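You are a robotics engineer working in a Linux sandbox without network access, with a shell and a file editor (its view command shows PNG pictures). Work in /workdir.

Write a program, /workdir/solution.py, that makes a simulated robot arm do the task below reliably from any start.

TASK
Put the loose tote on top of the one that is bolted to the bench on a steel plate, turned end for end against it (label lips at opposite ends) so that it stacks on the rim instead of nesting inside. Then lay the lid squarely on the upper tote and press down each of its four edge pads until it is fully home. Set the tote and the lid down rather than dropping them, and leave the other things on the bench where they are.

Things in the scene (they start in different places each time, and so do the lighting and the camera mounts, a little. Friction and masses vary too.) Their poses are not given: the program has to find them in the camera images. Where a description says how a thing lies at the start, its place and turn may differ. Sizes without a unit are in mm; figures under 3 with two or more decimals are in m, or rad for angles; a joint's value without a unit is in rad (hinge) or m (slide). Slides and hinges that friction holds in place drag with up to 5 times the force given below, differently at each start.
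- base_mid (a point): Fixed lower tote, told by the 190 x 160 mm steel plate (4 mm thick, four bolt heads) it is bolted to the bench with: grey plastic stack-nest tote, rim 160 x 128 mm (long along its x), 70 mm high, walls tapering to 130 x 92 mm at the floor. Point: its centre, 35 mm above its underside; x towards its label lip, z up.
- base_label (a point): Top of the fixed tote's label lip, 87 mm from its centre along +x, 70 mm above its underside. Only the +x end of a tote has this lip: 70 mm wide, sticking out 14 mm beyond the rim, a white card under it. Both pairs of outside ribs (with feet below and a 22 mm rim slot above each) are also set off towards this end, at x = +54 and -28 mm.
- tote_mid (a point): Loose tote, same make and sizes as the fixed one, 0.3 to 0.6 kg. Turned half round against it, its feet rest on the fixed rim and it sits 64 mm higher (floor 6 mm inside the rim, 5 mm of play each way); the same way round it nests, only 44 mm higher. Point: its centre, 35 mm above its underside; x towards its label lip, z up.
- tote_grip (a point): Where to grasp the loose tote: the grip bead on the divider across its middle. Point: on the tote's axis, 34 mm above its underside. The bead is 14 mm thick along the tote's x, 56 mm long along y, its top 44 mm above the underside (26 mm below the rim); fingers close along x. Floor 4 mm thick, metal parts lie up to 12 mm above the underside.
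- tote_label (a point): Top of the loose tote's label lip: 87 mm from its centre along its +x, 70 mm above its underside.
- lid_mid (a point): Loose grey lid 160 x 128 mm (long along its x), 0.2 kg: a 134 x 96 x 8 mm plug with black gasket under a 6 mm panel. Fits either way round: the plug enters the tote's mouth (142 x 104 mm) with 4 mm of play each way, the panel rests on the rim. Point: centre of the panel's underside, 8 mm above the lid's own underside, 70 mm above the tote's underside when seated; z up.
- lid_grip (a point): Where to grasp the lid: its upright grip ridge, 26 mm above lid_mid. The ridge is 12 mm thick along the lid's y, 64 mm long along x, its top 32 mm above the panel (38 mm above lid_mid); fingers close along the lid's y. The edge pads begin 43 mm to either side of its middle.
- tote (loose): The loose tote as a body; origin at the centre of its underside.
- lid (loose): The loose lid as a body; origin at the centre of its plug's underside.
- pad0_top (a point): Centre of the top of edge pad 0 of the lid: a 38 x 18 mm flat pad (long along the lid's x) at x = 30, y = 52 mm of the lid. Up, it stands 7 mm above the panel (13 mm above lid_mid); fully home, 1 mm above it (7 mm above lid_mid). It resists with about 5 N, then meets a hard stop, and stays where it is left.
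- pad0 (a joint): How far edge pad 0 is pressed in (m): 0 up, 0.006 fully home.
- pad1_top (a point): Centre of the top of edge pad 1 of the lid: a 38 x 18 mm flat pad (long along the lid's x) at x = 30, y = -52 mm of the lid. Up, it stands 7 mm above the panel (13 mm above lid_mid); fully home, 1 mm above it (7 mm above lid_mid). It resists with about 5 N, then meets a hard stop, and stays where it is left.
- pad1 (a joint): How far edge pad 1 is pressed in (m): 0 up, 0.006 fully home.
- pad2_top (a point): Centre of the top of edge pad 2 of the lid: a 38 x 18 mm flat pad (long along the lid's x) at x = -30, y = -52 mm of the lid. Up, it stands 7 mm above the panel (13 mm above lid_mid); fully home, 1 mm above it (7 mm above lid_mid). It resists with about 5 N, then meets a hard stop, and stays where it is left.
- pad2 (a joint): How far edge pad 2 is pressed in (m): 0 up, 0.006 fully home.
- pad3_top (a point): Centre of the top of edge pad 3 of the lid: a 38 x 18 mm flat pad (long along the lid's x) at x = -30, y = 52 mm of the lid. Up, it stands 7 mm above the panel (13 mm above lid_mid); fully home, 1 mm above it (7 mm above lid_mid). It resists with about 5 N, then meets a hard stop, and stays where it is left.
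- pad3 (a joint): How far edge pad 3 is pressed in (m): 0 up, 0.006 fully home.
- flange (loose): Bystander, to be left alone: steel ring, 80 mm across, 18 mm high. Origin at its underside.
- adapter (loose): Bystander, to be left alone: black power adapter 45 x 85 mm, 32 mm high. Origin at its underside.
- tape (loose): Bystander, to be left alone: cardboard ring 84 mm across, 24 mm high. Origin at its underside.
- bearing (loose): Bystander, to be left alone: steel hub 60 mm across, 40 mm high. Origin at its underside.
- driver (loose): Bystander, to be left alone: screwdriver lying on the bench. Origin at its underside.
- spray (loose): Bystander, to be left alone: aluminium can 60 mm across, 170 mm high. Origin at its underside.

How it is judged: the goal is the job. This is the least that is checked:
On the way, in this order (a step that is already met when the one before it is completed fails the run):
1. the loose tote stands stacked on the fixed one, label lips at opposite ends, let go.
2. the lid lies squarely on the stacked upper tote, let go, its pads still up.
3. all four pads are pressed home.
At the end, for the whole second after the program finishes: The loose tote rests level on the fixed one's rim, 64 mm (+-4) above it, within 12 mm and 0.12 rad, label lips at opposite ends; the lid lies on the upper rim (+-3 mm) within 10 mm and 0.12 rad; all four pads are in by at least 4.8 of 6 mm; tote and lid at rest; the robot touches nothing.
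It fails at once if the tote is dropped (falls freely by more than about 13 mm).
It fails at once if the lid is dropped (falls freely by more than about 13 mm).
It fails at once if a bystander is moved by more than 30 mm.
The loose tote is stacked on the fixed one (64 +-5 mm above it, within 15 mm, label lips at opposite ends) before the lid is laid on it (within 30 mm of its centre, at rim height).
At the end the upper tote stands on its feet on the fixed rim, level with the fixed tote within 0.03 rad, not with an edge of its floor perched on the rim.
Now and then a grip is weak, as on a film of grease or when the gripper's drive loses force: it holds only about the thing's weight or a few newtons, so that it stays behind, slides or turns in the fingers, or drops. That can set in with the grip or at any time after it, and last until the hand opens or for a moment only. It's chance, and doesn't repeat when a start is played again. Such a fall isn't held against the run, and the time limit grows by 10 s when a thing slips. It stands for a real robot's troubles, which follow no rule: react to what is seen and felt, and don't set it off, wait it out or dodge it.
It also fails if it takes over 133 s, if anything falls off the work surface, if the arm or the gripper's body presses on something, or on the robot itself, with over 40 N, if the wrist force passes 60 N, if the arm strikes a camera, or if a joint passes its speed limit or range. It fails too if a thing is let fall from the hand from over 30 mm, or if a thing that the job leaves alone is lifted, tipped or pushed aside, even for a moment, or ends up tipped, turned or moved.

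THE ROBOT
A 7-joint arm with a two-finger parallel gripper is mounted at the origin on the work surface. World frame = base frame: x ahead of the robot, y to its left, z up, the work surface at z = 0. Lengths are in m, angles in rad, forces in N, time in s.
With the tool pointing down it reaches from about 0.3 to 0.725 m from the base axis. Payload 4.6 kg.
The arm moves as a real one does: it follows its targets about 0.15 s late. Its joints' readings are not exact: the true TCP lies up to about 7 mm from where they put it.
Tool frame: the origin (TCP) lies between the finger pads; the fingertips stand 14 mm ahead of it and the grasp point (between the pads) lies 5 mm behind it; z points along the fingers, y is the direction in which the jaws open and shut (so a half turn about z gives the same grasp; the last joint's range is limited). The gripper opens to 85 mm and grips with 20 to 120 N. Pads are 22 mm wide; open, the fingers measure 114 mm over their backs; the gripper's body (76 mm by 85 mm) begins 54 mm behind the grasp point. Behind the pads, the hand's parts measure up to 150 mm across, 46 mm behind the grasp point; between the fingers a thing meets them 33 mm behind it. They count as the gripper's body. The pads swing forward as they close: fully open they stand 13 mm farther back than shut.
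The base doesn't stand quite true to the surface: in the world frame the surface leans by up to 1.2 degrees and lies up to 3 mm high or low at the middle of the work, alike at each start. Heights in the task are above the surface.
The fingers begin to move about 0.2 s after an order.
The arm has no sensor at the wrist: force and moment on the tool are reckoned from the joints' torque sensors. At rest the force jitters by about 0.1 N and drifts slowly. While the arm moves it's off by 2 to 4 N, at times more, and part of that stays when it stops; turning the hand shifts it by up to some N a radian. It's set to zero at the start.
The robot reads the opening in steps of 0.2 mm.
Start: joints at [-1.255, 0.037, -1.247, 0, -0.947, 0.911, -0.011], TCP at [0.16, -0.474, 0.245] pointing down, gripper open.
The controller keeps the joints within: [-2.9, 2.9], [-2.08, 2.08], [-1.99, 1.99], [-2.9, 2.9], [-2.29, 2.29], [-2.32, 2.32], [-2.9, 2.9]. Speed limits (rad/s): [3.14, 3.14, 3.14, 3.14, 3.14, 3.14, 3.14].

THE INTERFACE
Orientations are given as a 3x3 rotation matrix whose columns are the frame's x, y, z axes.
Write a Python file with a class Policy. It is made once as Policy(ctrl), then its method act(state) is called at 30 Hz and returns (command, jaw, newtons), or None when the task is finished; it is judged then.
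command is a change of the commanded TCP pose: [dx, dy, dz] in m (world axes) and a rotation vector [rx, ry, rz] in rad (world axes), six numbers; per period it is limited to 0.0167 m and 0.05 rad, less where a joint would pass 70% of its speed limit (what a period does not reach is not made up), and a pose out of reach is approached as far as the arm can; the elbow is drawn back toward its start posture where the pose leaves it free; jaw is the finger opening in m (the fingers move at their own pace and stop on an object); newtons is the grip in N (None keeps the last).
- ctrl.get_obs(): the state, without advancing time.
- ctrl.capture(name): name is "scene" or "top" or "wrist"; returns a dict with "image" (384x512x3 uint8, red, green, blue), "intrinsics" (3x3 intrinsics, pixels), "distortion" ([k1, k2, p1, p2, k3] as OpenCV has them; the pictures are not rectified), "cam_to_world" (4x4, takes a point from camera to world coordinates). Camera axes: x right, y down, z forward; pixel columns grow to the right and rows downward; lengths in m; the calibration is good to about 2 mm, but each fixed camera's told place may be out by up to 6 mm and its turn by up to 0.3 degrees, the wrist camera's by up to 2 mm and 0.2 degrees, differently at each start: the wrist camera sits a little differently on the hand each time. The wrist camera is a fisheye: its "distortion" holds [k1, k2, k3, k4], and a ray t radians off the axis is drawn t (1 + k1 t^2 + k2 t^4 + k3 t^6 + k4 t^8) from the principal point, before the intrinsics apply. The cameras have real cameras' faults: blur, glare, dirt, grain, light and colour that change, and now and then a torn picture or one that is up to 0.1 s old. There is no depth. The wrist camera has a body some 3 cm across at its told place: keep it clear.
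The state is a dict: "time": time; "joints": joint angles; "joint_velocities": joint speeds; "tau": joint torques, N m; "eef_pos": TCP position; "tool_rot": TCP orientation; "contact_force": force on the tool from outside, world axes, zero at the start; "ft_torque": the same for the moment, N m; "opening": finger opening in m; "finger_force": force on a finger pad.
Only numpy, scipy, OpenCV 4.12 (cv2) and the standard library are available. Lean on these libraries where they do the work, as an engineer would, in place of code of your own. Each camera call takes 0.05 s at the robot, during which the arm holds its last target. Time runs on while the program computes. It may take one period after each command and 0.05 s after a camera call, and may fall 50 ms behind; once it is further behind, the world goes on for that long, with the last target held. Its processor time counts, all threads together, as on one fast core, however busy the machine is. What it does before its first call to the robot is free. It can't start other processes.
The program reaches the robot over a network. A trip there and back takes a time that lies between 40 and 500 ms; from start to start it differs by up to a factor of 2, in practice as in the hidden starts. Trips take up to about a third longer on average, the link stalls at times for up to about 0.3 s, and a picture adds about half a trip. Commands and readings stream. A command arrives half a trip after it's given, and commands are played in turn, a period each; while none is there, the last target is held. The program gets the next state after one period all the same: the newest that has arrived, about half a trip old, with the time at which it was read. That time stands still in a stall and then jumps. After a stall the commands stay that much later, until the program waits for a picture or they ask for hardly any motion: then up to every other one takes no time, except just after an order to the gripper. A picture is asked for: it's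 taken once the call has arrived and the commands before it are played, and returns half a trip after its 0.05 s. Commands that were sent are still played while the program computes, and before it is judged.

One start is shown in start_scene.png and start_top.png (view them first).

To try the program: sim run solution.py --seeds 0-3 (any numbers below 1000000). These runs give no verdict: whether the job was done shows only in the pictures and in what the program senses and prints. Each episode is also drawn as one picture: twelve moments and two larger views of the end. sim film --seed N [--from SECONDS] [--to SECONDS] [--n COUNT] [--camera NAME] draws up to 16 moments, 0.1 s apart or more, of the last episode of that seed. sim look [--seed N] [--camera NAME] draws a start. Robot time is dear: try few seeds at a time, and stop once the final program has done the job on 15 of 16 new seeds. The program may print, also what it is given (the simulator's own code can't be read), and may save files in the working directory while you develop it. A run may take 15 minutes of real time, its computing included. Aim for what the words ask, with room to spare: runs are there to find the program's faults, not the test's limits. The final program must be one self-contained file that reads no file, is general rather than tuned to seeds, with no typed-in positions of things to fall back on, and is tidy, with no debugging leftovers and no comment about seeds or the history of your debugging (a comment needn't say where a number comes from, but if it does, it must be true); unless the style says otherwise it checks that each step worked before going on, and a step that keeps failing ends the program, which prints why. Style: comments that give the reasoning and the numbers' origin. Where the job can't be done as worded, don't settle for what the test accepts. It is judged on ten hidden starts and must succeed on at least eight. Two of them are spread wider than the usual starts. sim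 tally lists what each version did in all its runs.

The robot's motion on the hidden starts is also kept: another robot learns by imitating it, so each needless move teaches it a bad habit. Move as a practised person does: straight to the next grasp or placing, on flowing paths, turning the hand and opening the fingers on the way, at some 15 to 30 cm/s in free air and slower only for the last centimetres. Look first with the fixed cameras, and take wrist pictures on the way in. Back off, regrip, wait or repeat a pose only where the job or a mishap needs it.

View /workdir/start_scene.png

View /workdir/start_top.png

```bash
cd /workdir; ls -la; sim --help; sim run --help; sim look --help; sim film --help; nproc; python3 -c "import cv2,scipy,numpy;print(cv2.__version__,scipy.__version__,numpy.__version__)"; pip list 2>/dev/null
```

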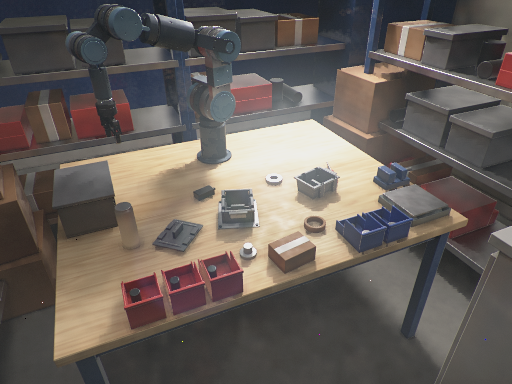

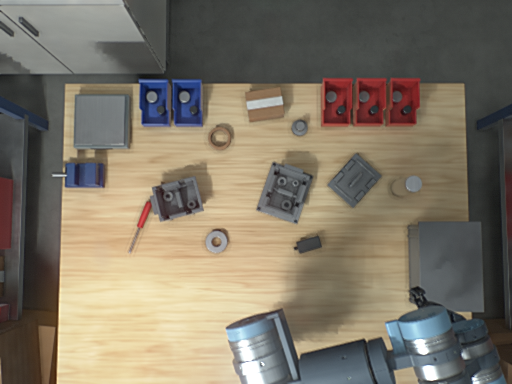

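```text
total 508
drwxr-xr-x  3 agent agent   4096 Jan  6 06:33 .
drwxr-xr-x 23 root  root    4096 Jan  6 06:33 ..
drwxr-xr-x  2 agent agent   4096 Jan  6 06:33 pics
-rw-r--r--  1 agent agent 270990 Jan  1  1970 start_scene.png
-rw-r--r--  1 agent agent 233427 Jan  1  1970 start_top.png
usage: sim [-h] {run,look,film,tally} ...

positional arguments:
  {run,look,film,tally}

options:
  -h, --help            show this help message and exit
usage: sim run [-h] [--seeds SEEDS] [--film] program

positional arguments:
  program

options:
  -h, --help     show this help message and exit
  --seeds SEEDS
  --film
usage: sim look [-h] [--seed SEED] [--camera CAMERA]

options:
  -h, --help       show this help message and exit
  --seed SEED
  --camera CAMERA
usage: sim film [-h] [--seed SEED] [--from START] [--to STOP] [--n N]
                [--camera CAMERA]

options:
  -h, --help       show this help message and exit
  --seed SEED
  --from START
  --to STOP
  --n N
  --camera CAMERA
4
4.12.0 1.16.1 2.3.5
```

View /workdir/pics/look_1.png

View /workdir/pics/look_2.png

View /workdir/pics/look_3.png

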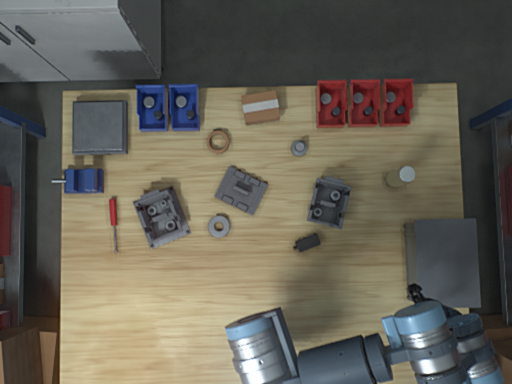

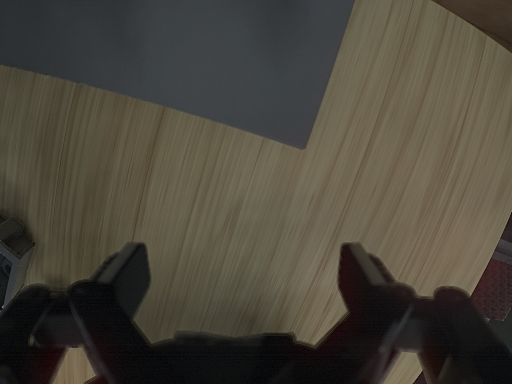

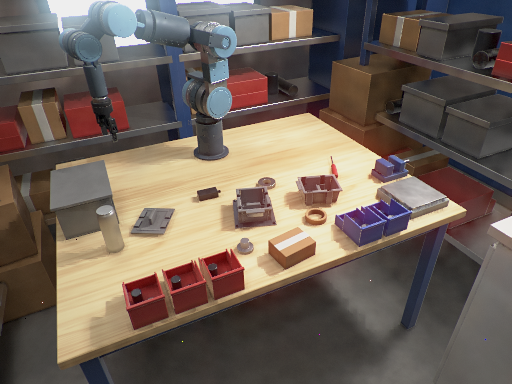

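```bash
cd /workdir; mkdir -p data; cat > grab.py <<'E'
import numpy as np, pickle, time, os
class Policy:
    def __init__(s, ctrl):
        s.c=ctrl
    def act(s, st):
        d={'st':st}
        for n in ['top','scene','wrist','top','scene']:
            d.setdefault(n,[]).append(s.c.capture(n))
            print(n, s.c.get_obs()['time'])
        k=len([f for f in os.listdir('/workdir/data') if f.startswith('g')])
        pickle.dump(d,open('/workdir/data/g%d_%d.pkl'%(k,os.getpid()),'wb'))
        np.set_printoptions(precision=4,suppress=True)
        if k==0:
            print(st)
            for n in ['top','scene','wrist']:
                print(n,{a:b for a,b in d[n][0].items() if a!='image'})
        return None
E
sim run grab.py --seeds 0-7; ls data pics
```

```text
seed 0: ran (3.77 s)
  peaks (forces smoothed over 0.04 s; joint_speed as a share of its limit): {'wrist_N': 0.07, 'joint_speed': 0.0}
  printed:
    top 0.3333
    scene 0.85
    wrist 1.35
    top 1.8
    scene 2.3167
seed 1: ran (4.28 s)
  peaks (forces smoothed over 0.04 s; joint_speed as a share of its limit): {'wrist_N': 0.07, 'joint_speed': 0.0}
  printed:
    top 0.4
    scene 1.0167
    wrist 1.6333
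    top 2.25
    scene 2.7917
seed 2: ran (3.86 s)
  peaks (forces smoothed over 0.04 s; joint_speed as a share of its limit): {'wrist_N': 0.07, 'joint_speed': 0.0}
  printed:
    top 0.35
    scene 0.8417
    wrist 1.4083
    top 1.925
    scene 2.4167
    {'time': 0.0, 'joints': array([-1.2553,  0.0371, -1.247 ,  0.0001, -0.9472,  0.9107, -0.0113]), 'joint_velocities': array([ 0.0003, -0.0007,  0.0017, -0.0007,  0.0003,  0.0006,  0.0002]), 'tau': array([ -0.7882, -54.7769,  52.5569,  -3.1288,   5.3884,  -0.0187,
            -0.0079]), 'eef_pos': array([ 0.1605, -0.4734,  0.2451]), 'tool_rot': array([[ 0.321 , -0.9471, -0.0001],
           [-0.9471, -0.321 ,  0.0005],
           [-0.0005, -0.0001, -1.    ]]), 'contact_force': array([0., 0., 0.]), 'ft_torque': array([ 0.0007,  0.0039, -0.0021]), 'finger_force': 0.0, 'opening': 0.08534399999999999}
    top {'intrinsics': array([[488.7147,   0.    , 253.7827],
           [  0.    , 488.576 , 193.5693],
           [  0.    ,   0.    ,   1.    ]]), 'distortion': array([0., 0., 0., 0., 0.]), 'cam_to_world': array([[ 0.0146, -0.9965,  0.0829,  0.3932],
           [-0.9999, -0.0144,  0.0022,  0.0221],
           [-0.001 , -0.0829, -0.9966,  1.8222],
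           [ 0.    ,  0.    ,  0.    ,  1.    ]])}
    scene {'intrinsics': array([[368.5973,   0.    , 257.532 ],
           [  0.    , 368.7093, 191.9427],
           [  0.    ,   0.    ,   1.    ]]), 'distortion': array([0., 0., 0., 0., 0.]), 'cam_to_world': array([[ 0.4225,  0.4959, -0.7587,  1.6765],
           [ 0.9064, -0.231 ,  0.3537, -0.5056],
           [ 0.0001, -0.8371, -0.547 ,  0.8827],
           [ 0.    ,  0.    ,  0.    ,  1.    ]])}
    wrist {'intrinsics': array([[335.44,   0.  , 255.5 ],
           [  0.  , 335.2 , 191.5 ],
           [  0.  ,   0.  ,   1.  ]]), 'distortion': array([-0.012,  0.   ,  0.   ,  0.   ]), 'cam_to_world': array([[-0.9471, -0.309 , -0.0863,  0.1782],
           [-0.3208,  0.9127,  0.2533, -0.5392],
           [ 0.0005,  0.2676, -0.9635,  0.3753],
           [ 0.    ,  0.    ,  0.    ,  1.    ]])}
seed 3: ran (3.48 s)
  peaks (forces smoothed over 0.04 s; joint_speed as a share of its limit): {'wrist_N': 0.07, 'joint_speed': 0.0}
  printed:
    top 0.3
    scene 0.7417
    wrist 1.2167
    top 1.6167
    scene 2.05
seed 4: ran (4.49 s)
  peaks (forces smoothed over 0.04 s; joint_speed as a share of its limit): {'wrist_N': 0.07, 'joint_speed': 0.0}
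  printed:
    top 0.4667
    scene 1.0833
    wrist 1.6667
    top 2.3667
    scene 3.0
seed 5: ran (3.83 s)
  peaks (forces smoothed over 0.04 s; joint_speed as a share of its limit): {'wrist_N': 0.07, 'joint_speed': 0.0}
  printed:
    top 0.4583
    scene 0.925
    wrist 1.4
    top 1.875
    scene 2.3583
seed 6: ran (4.1 s)
  peaks (forces smoothed over 0.04 s; joint_speed as a share of its limit): {'wrist_N': 0.07, 'joint_speed': 0.0}
  printed:
    top 0.3917
    scene 0.9083
    wrist 1.5667
    top 2.1
    scene 2.6417
seed 7: ran (4.81 s)
  peaks (forces smoothed over 0.04 s; joint_speed as a share of its limit): {'wrist_N': 0.07, 'joint_speed': 0.0}
  printed:
    top 0.5083
    scene 1.2583
    wrist 1.9167
    top 2.6
    scene 3.3
8 run
data:
g0_1062.pkl
g1_1061.pkl
g2_1059.pkl
g3_1058.pkl
g4_1989.pkl
g5_2013.pkl
g6_2016.pkl
g7_2019.pkl

pics:
look_1.png
look_2.png
look_3.png
```

```bash
cd /workdir; cat > v.py <<'E'
import pickle,glob,cv2,numpy as np
fs=sorted(glob.glob('data/g*.pkl'))
D=[pickle.load(open(f,'rb')) for f in fs]
t=[cv2.resize(d['top'][0]['image'][110:290,90:450,::-1],None,fx=2.5,fy=2.5,interpolation=cv2.INTER_CUBIC) for d in D]
cv2.imwrite('pics/a.png',np.vstack([np.hstack(t[i:i+2]) for i in range(0,8,2)]))
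t=[cv2.resize(d['scene'][0]['image'][140:280,90:390,::-1],None,fx=3,fy=3,interpolation=cv2.INTER_CUBIC) for d in D]
cv2.imwrite('pics/b.png',np.vstack([np.hstack(t[i:i+2]) for i in range(0,8,2)]))
np.set_printoptions(precision=4,suppress=True)
for d in D:
    st=d['st'];T=np.eye(4);T[:3,:3]=st['tool_rot'];T[:3,3]=st['eef_pos']
    print((np.linalg.inv(T)@d['wrist'][0]['cam_to_world'])[:3].ravel(), d['top'][0]['cam_to_world'][:3,3],d['top'][0]['distortion'],d['scene'][0]['distortion'])
E
python3 v.py
```

View /workdir/pics/a.png

View /workdir/pics/b.png

```text
[-0.0002 -0.9637 -0.2671  0.0679  1.     -0.0004  0.0005  0.0043 -0.0006
 -0.2671  0.9637 -0.1302] [0.3932 0.0221 1.8222] [0. 0. 0. 0. 0.] [0. 0. 0. 0. 0.]
[-0.0002 -0.9637 -0.2671  0.0679  1.     -0.0004  0.0005  0.0043 -0.0006
 -0.2671  0.9637 -0.1302] [0.4062 0.0053 1.8229] [0. 0. 0. 0. 0.] [0. 0. 0. 0. 0.]
[-0.0002 -0.9637 -0.2671  0.0679  1.     -0.0004  0.0005  0.0043 -0.0006
 -0.2671  0.9637 -0.1302] [0.3818 0.0053 1.8165] [0. 0. 0. 0. 0.] [0. 0. 0. 0. 0.]
[-0.0002 -0.9637 -0.2672  0.0679  1.     -0.0003  0.0005  0.0043 -0.0006
 -0.2672  0.9637 -0.1302] [ 0.3994 -0.0049  1.7953] [0. 0. 0. 0. 0.] [0. 0. 0. 0. 0.]
[-0.0002 -0.9637 -0.2671  0.0679  1.     -0.0004  0.0005  0.0043 -0.0006
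 -0.2671  0.9637 -0.1302] [ 0.3828 -0.0079  1.8196] [0. 0. 0. 0. 0.] [0. 0. 0. 0. 0.]
[-0.0002 -0.9637 -0.2671  0.0679  1.     -0.0004  0.0005  0.0043 -0.0005
 -0.2671  0.9637 -0.1302] [0.3918 0.0173 1.8078] [0. 0. 0. 0. 0.] [0. 0. 0. 0. 0.]
[-0.0002 -0.9637 -0.2671  0.0679  1.     -0.0004  0.0005  0.0043 -0.0006
 -0.2671  0.9637 -0.1302] [ 0.4189 -0.0088  1.8099] [0. 0. 0. 0. 0.] [0. 0. 0. 0. 0.]
[-0.0002 -0.9637 -0.2671  0.0679  1.     -0.0004  0.0005  0.0043 -0.0005
 -0.2671  0.9637 -0.1302] [ 0.3787 -0.0038  1.8003] [0. 0. 0. 0. 0.] [0. 0. 0. 0. 0.]
```

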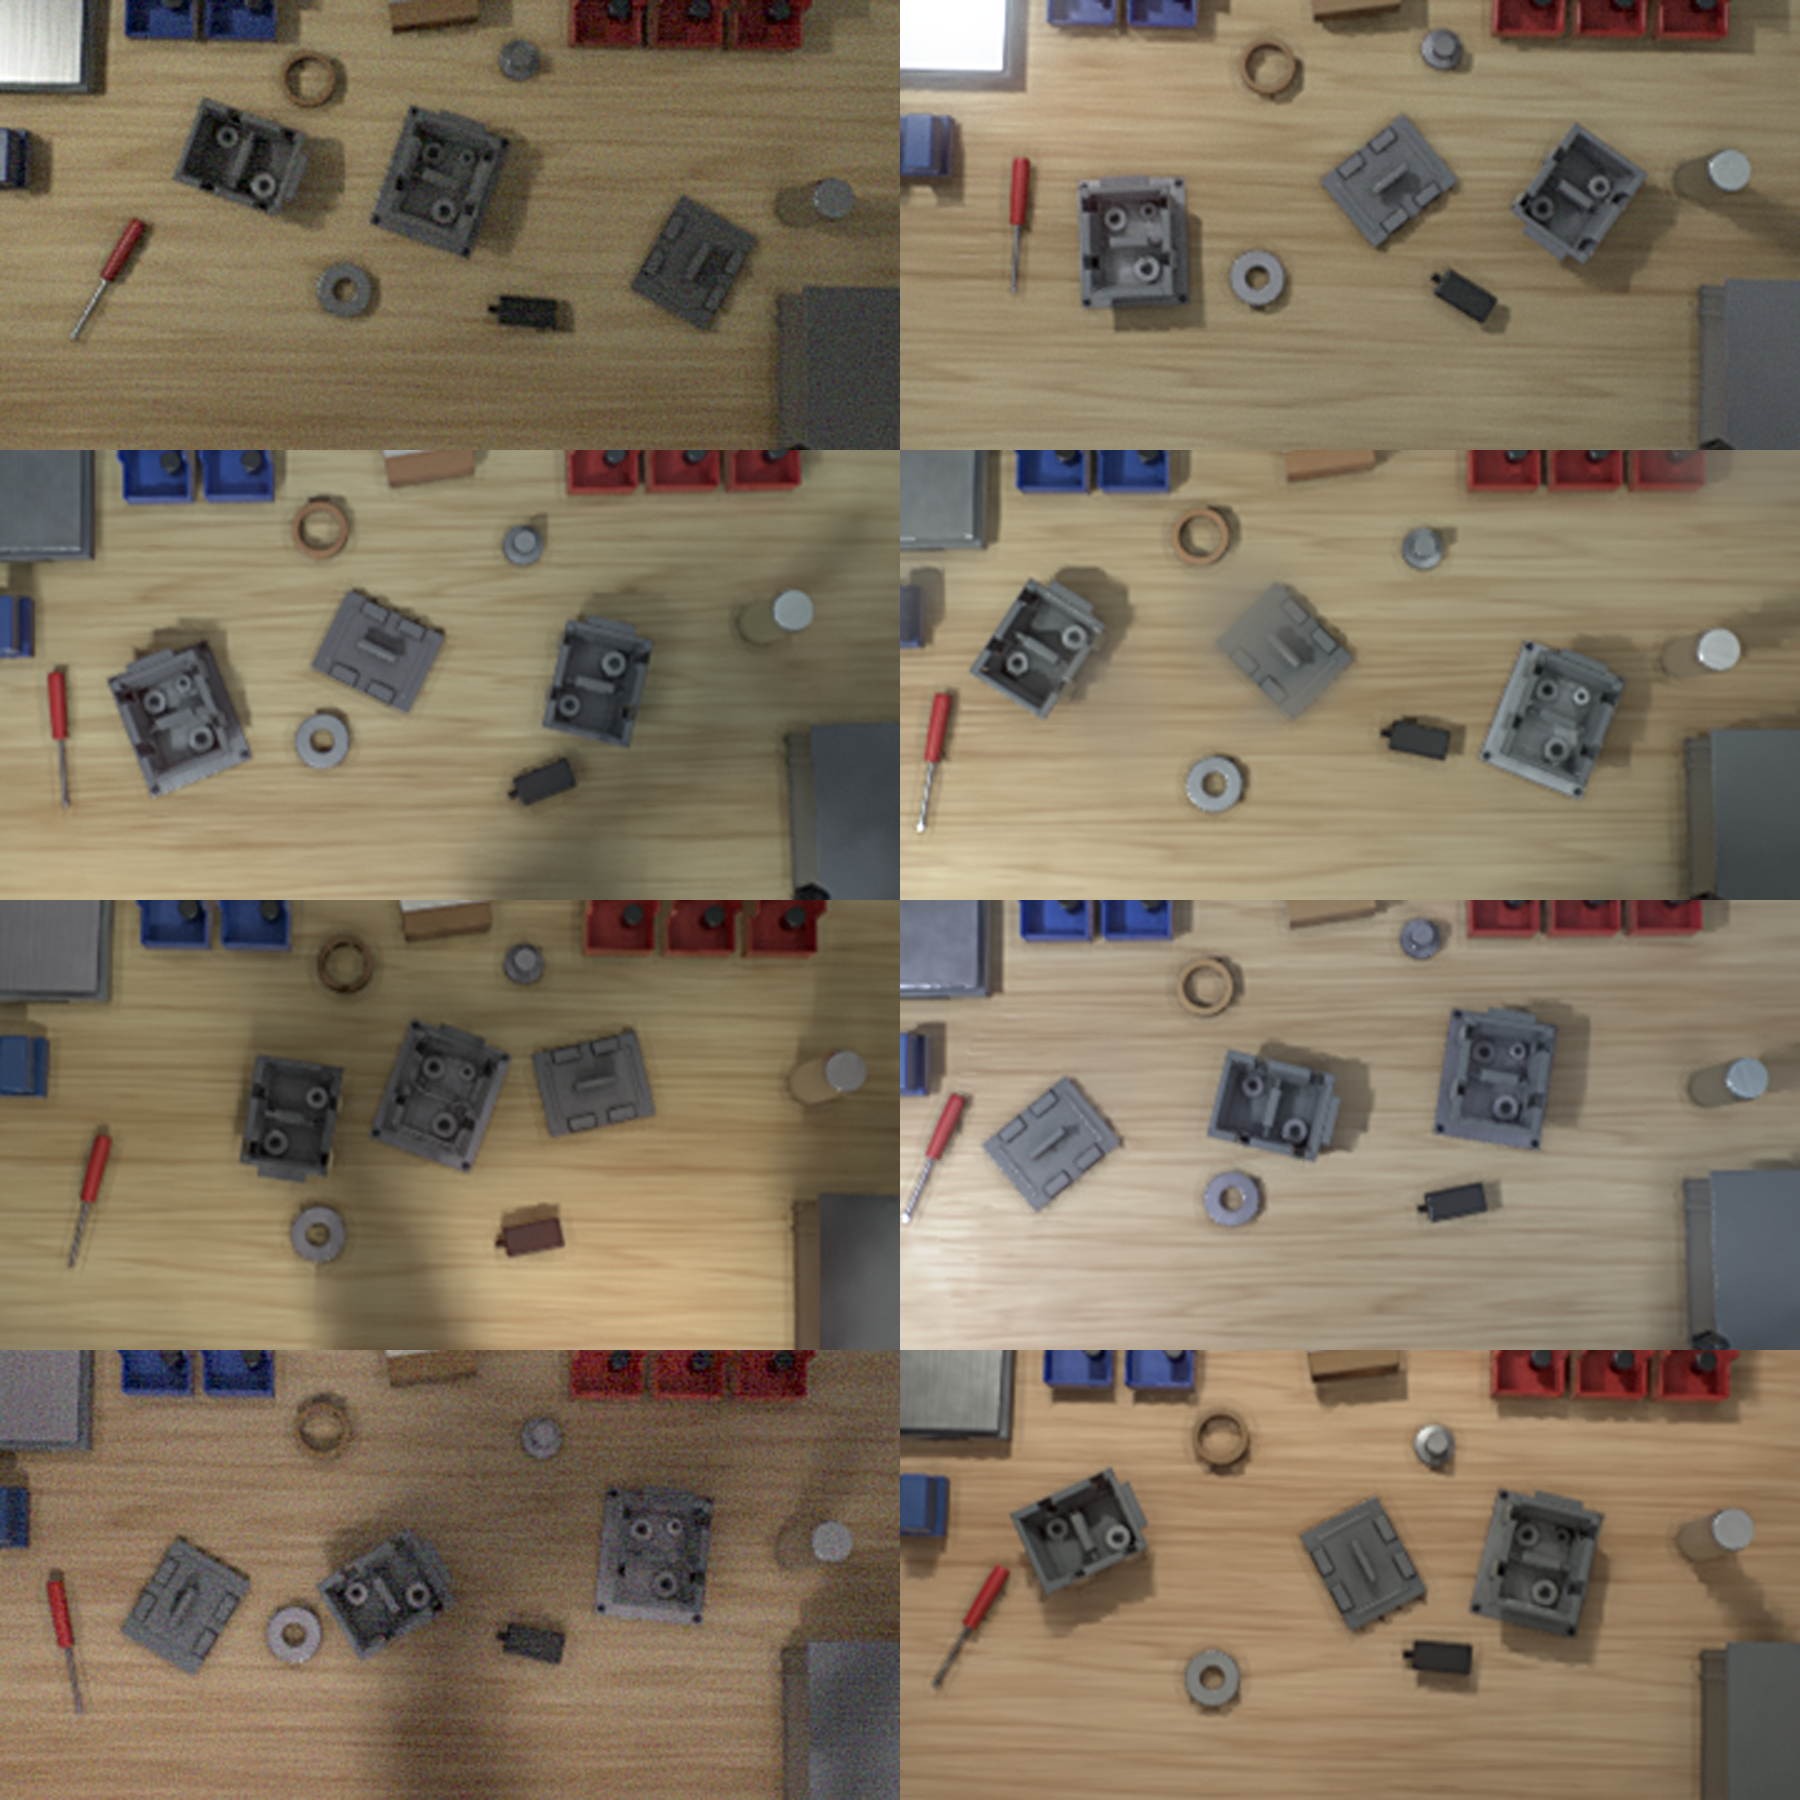

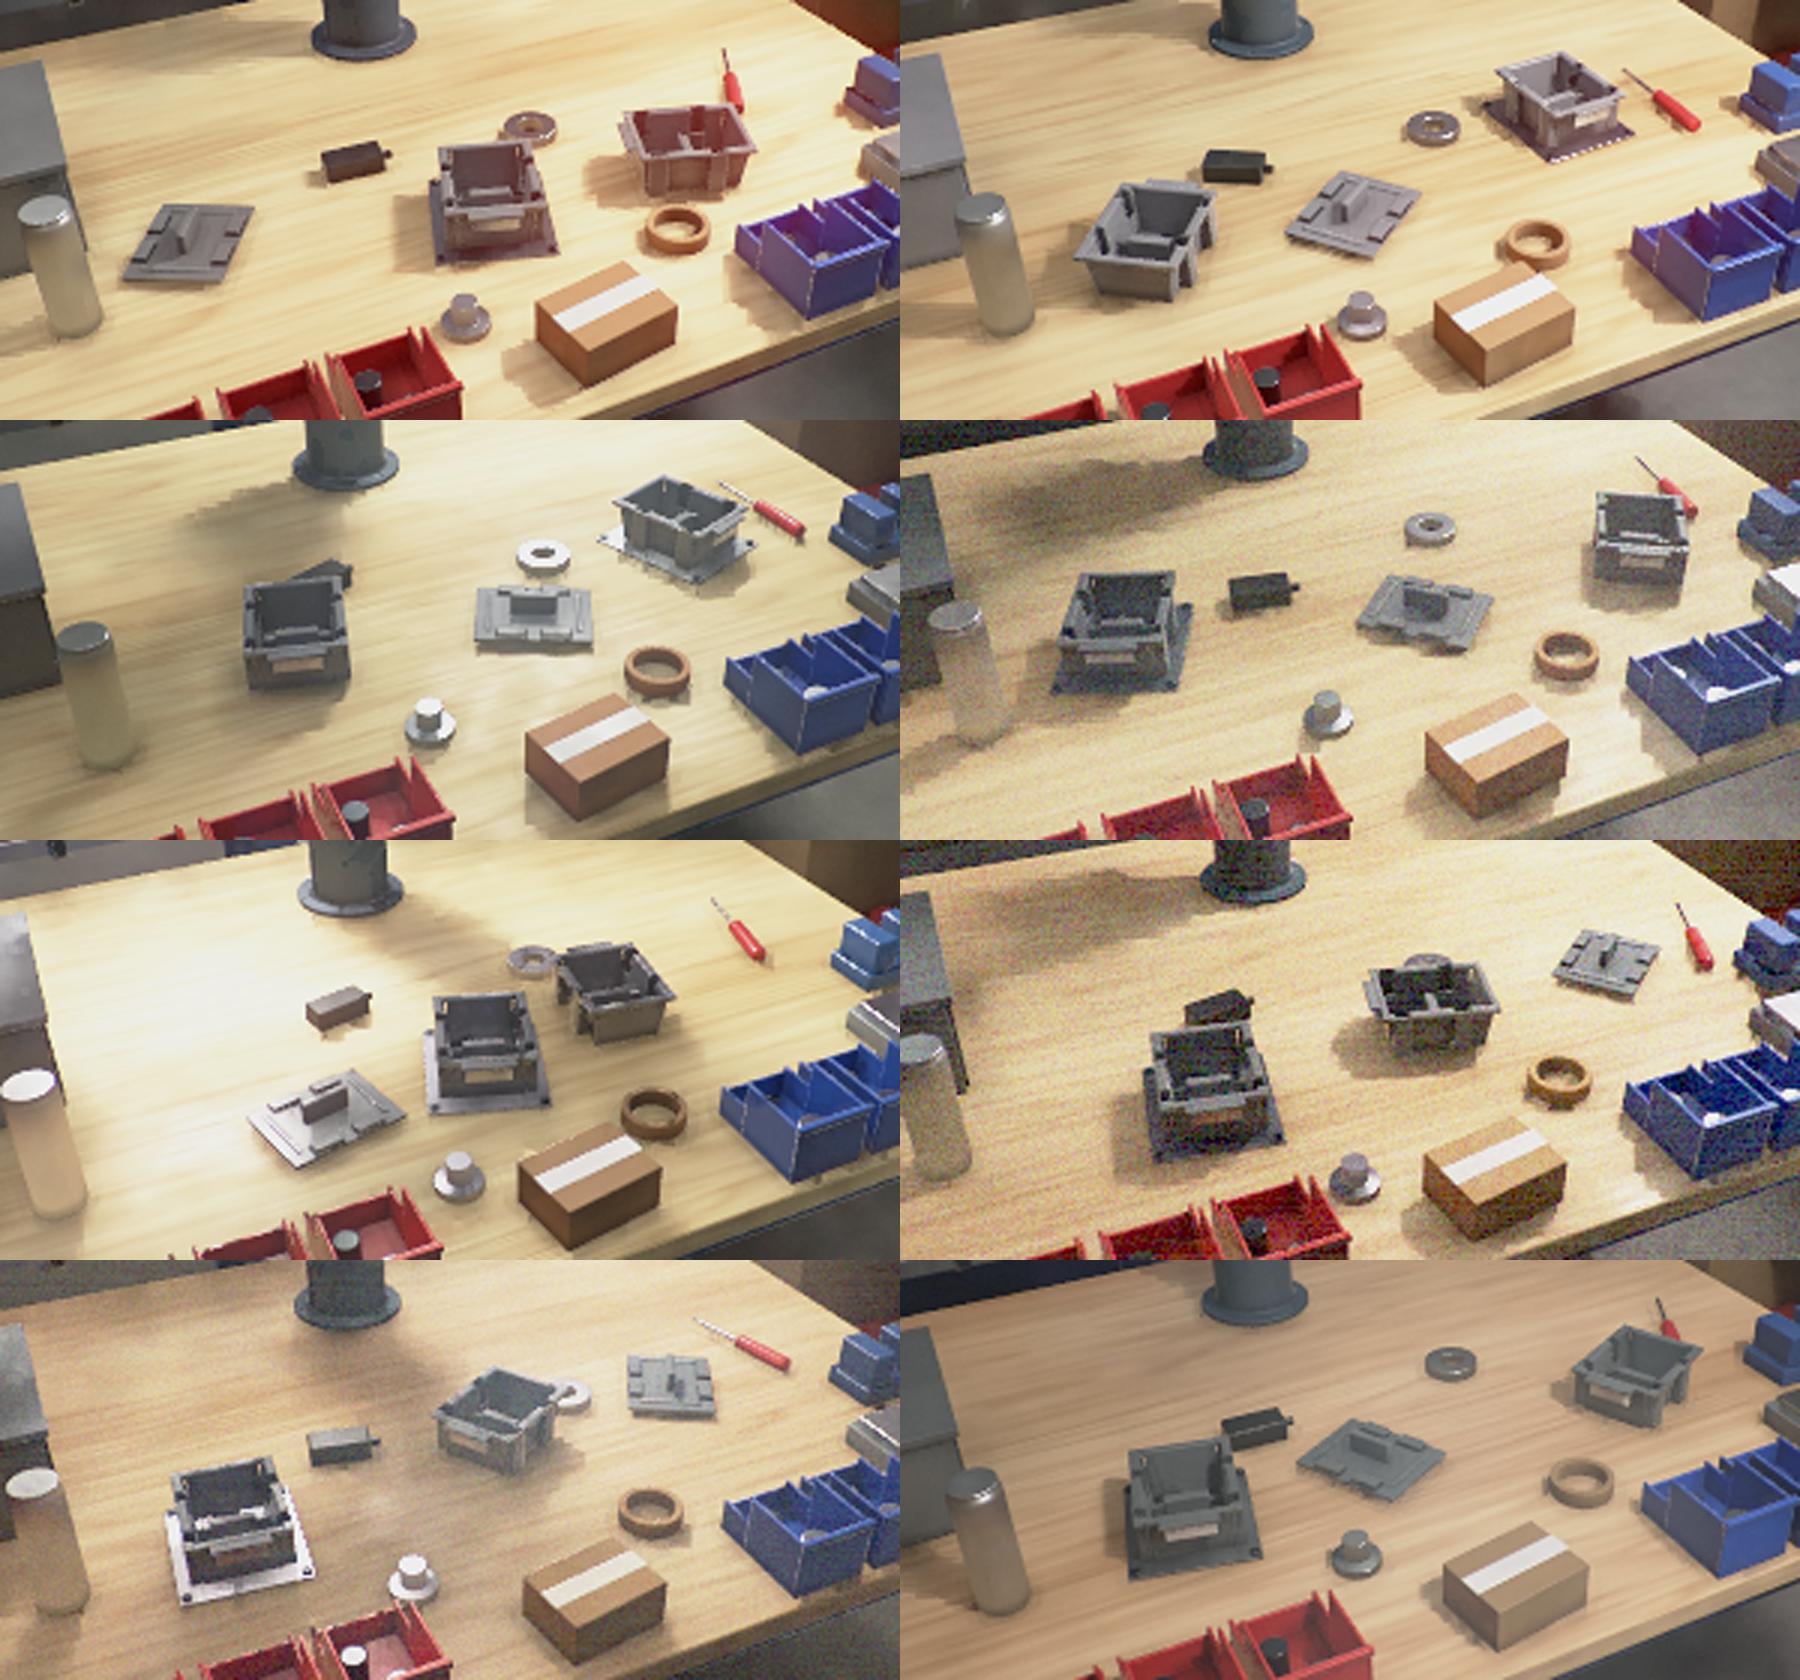

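```bash
cd /workdir; cat > v2.py <<'E'
import pickle,glob,cv2,numpy as np,time
fs=sorted(glob.glob('data/g*.pkl'))
D=[pickle.load(open(f,'rb')) for f in fs]
def grey(img,k):
    f=cv2.GaussianBlur(img.astype(np.float32),(0,0),0.8)+6
    L=np.log(f)
    c=0.5*(L[...,0]+L[...,1])-L[...,2]
    c=0.65*L[...,0]+0.35*L[...,1]-L[...,2]
    return c
t=[]
for d in D:
    c=grey(d['top'][0]['image'],0)[110:290,90:450]
    s=grey(d['scene'][0]['image'],0)[120:300,60:420]
    print(np.percentile(c,[2,5,10,50,90]).round(2),np.percentile(s,[2,5,10,50,90]).round(2))
    t.append(np.hstack([np.clip((x+0.2)/(np.median(x)+0.3)*255,0,255).astype(np.uint8) for x in (c,s)]))
cv2.imwrite('pics/a.png',np.vstack([np.hstack(t[i:i+2]) for i in range(0,8,2)]))
E
python3 v2.py
```

View /workdir/pics/a.png

```text
[-0.06  0.    0.03  0.36  0.42] [-0.34 -0.06  0.03  0.29  0.52]
[-0.08 -0.06 -0.04  0.29  0.34] [-0.49 -0.12 -0.    0.29  0.47]
[-0.26 -0.1  -0.08  0.27  0.32] [-0.4  -0.19 -0.03  0.21  0.34]
[-0.08 -0.06 -0.05  0.27  0.32] [-0.34 -0.15 -0.02  0.22  0.36]
[-0.27 -0.02 -0.01  0.37  0.42] [-0.43 -0.2  -0.02  0.18  0.36]
[-0.17 -0.15 -0.13  0.19  0.24] [-0.52 -0.24 -0.02  0.27  0.47]
[-0.14 -0.05 -0.01  0.33  0.41] [-0.32 -0.13 -0.01  0.24  0.35]
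[-0.04  0.01  0.03  0.36  0.41] [-0.51 -0.23 -0.05  0.29  0.38]
```

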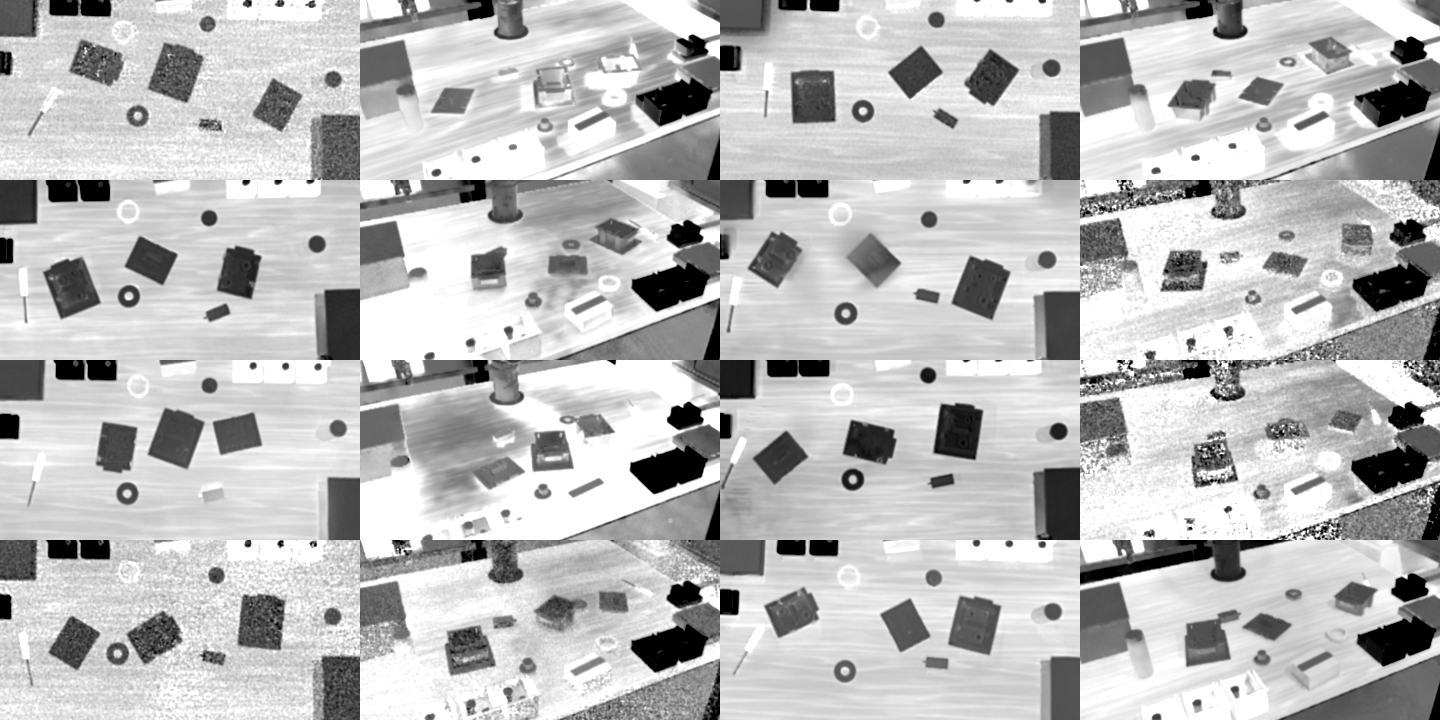

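```bash
cd /workdir; cat > survey.py <<'E'
import numpy as np, pickle, os, cv2
from scipy.spatial.transform import Rotation as Rot
def down(a):
    c,s=np.cos(a),np.sin(a)
    return np.array([[c,s,0],[s,-c,0],[0,0,-1.]])
def blobs(cap):
    L=np.log(cv2.GaussianBlur(cap['image'].astype(np.float32),(0,0),1.0)+6)
    c=0.65*L[...,0]+0.35*L[...,1]-L[...,2]
    m=(c<np.median(c[120:280,100:420])-0.17).astype(np.uint8)
    m=cv2.morphologyEx(m,cv2.MORPH_OPEN,np.ones((5,5)))
    out=[]
    for k in cv2.findContours(m,cv2.RETR_LIST,cv2.CHAIN_APPROX_NONE)[0]:
        if not 1100<cv2.contourArea(k)<2900: continue
        T=cap['cam_to_world'];K=cap['intrinsics']
        r=np.c_[k[:,0],np.ones(len(k))]@np.linalg.inv(K).T@T[:3,:3].T
        p=T[:3,3]+r*((0.04-T[2,3])/r[:,2:])
        (x,y),(w,h),a=cv2.minAreaRect(p[:,:2].astype(np.float32))
        if w<h:a+=90
        if 0.3<x<0.7 and abs(y)<0.45: out.append((x,y,np.radians(a),cv2.contourArea(k)))
    return sorted(out,key=lambda b:b[1])
class Policy:
    def __init__(s, ctrl):
        s.c=ctrl;s.g=None;s.log=[];s.caps=[];s.jaw=0.05
    def act(s, st):
        s.st=st
        if s.g is None:
            s.p=st['eef_pos'].copy();s.R=st['tool_rot'].copy();s.g=s.run()
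        try: p,R=next(s.g)
        except StopIteration:
            pickle.dump((s.log,s.caps),open('/workdir/data/s_%d.pkl'%os.getpid(),'wb'));print(os.getpid());return None
        cmd=np.r_[p-s.p,Rot.from_matrix(R@s.R.T).as_rotvec()];s.p,s.R=p,R
        s.log.append((st,p,R))
        return cmd,s.jaw,40
    def cap(s,n):
        c=s.c.capture(n);s.caps.append((n,c,s.c.get_obs(),s.p,s.R));return c
    def move(s,p,R,v=0.22):
        p0,R0=s.p,s.R;w=Rot.from_matrix(R@R0.T).as_rotvec()
        n=int(30*1.5*max(np.linalg.norm(p-p0)/v,np.linalg.norm(w)/1.3))+4
        for i in range(1,n+1):
            u=i/n;u=u*u*(3-2*u)
            yield p0+u*(p-p0),Rot.from_rotvec(u*w).as_matrix()@R0
    def hold(s,n):
        for i in range(n): yield s.p,s.R
    def run(s):
        B=blobs(s.cap('top'));s.cap('scene');print(B)
        for x,y,a,ar in B:
            cur=np.arctan2(s.R[1,0],s.R[0,0]);az=np.arctan2(y,x)
            for k,z in ((0,0.2),(1,0.13)):
                yaw=a+k*np.pi/2;yaw=az+(yaw-az+np.pi/2)%np.pi-np.pi/2
                yield from s.move(np.array([x,y,z]),down(yaw))
                yield from s.hold(8);s.cap('wrist')
            yield from s.move(np.array([x,y,0.2]),s.R)
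        s.jaw=0
        yield from s.move(np.array([0.33,0.28,0.2]),down(0.7))
        yield from s.move(np.array([0.33,0.28,0.034]),s.R)
        yield from s.hold(20);f0=s.st['contact_force'][2];s.cap('wrist')
        while s.st['contact_force'][2]-f0<6 and s.p[2]>-0.005:
            yield s.p-[0,0,0.003/30],s.R
        yield from s.hold(30)
        yield from s.move(s.p+[0,0,0.05],s.R)
E
sim run survey.py --seeds 0-1
```

```text
seed 0: ran (33.94 s)
  peaks (forces smoothed over 0.04 s; joint_speed as a share of its limit): {'wrist_N': 30.71, 'joint_speed': 0.38}
  printed:
    [(0.4531896114349365, -0.3219107985496521, np.float64(2.7460136294882576), 2218.5), (0.5514236092567444, 0.06308525800704956, np.float64(0.7780335242979705), 1381.0), (0.5630694031715393, 0.41486209630966187, np.float64(2.5719524166969046), 1607.5)]
    3033
seed 1: ran (34.88 s)
  peaks (forces smoothed over 0.04 s; joint_speed as a share of its limit): {'wrist_N': 38.41, 'joint_speed': 0.38}
  printed:
    [(0.49900439381599426, -0.23122672736644745, np.float64(2.8865025675248805), 1589.5), (0.5461728572845459, 0.08943577110767365, np.float64(1.0927623066560632), 1382.5), (0.45863133668899536, 0.38336241245269775, np.float64(0.36983334702687193), 2099.5)]
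    3032
seed 0 drawn, picture: /workdir/pics/film_10_0.png
seed 1 drawn, picture: /workdir/pics/film_10_1.png
2 run
```

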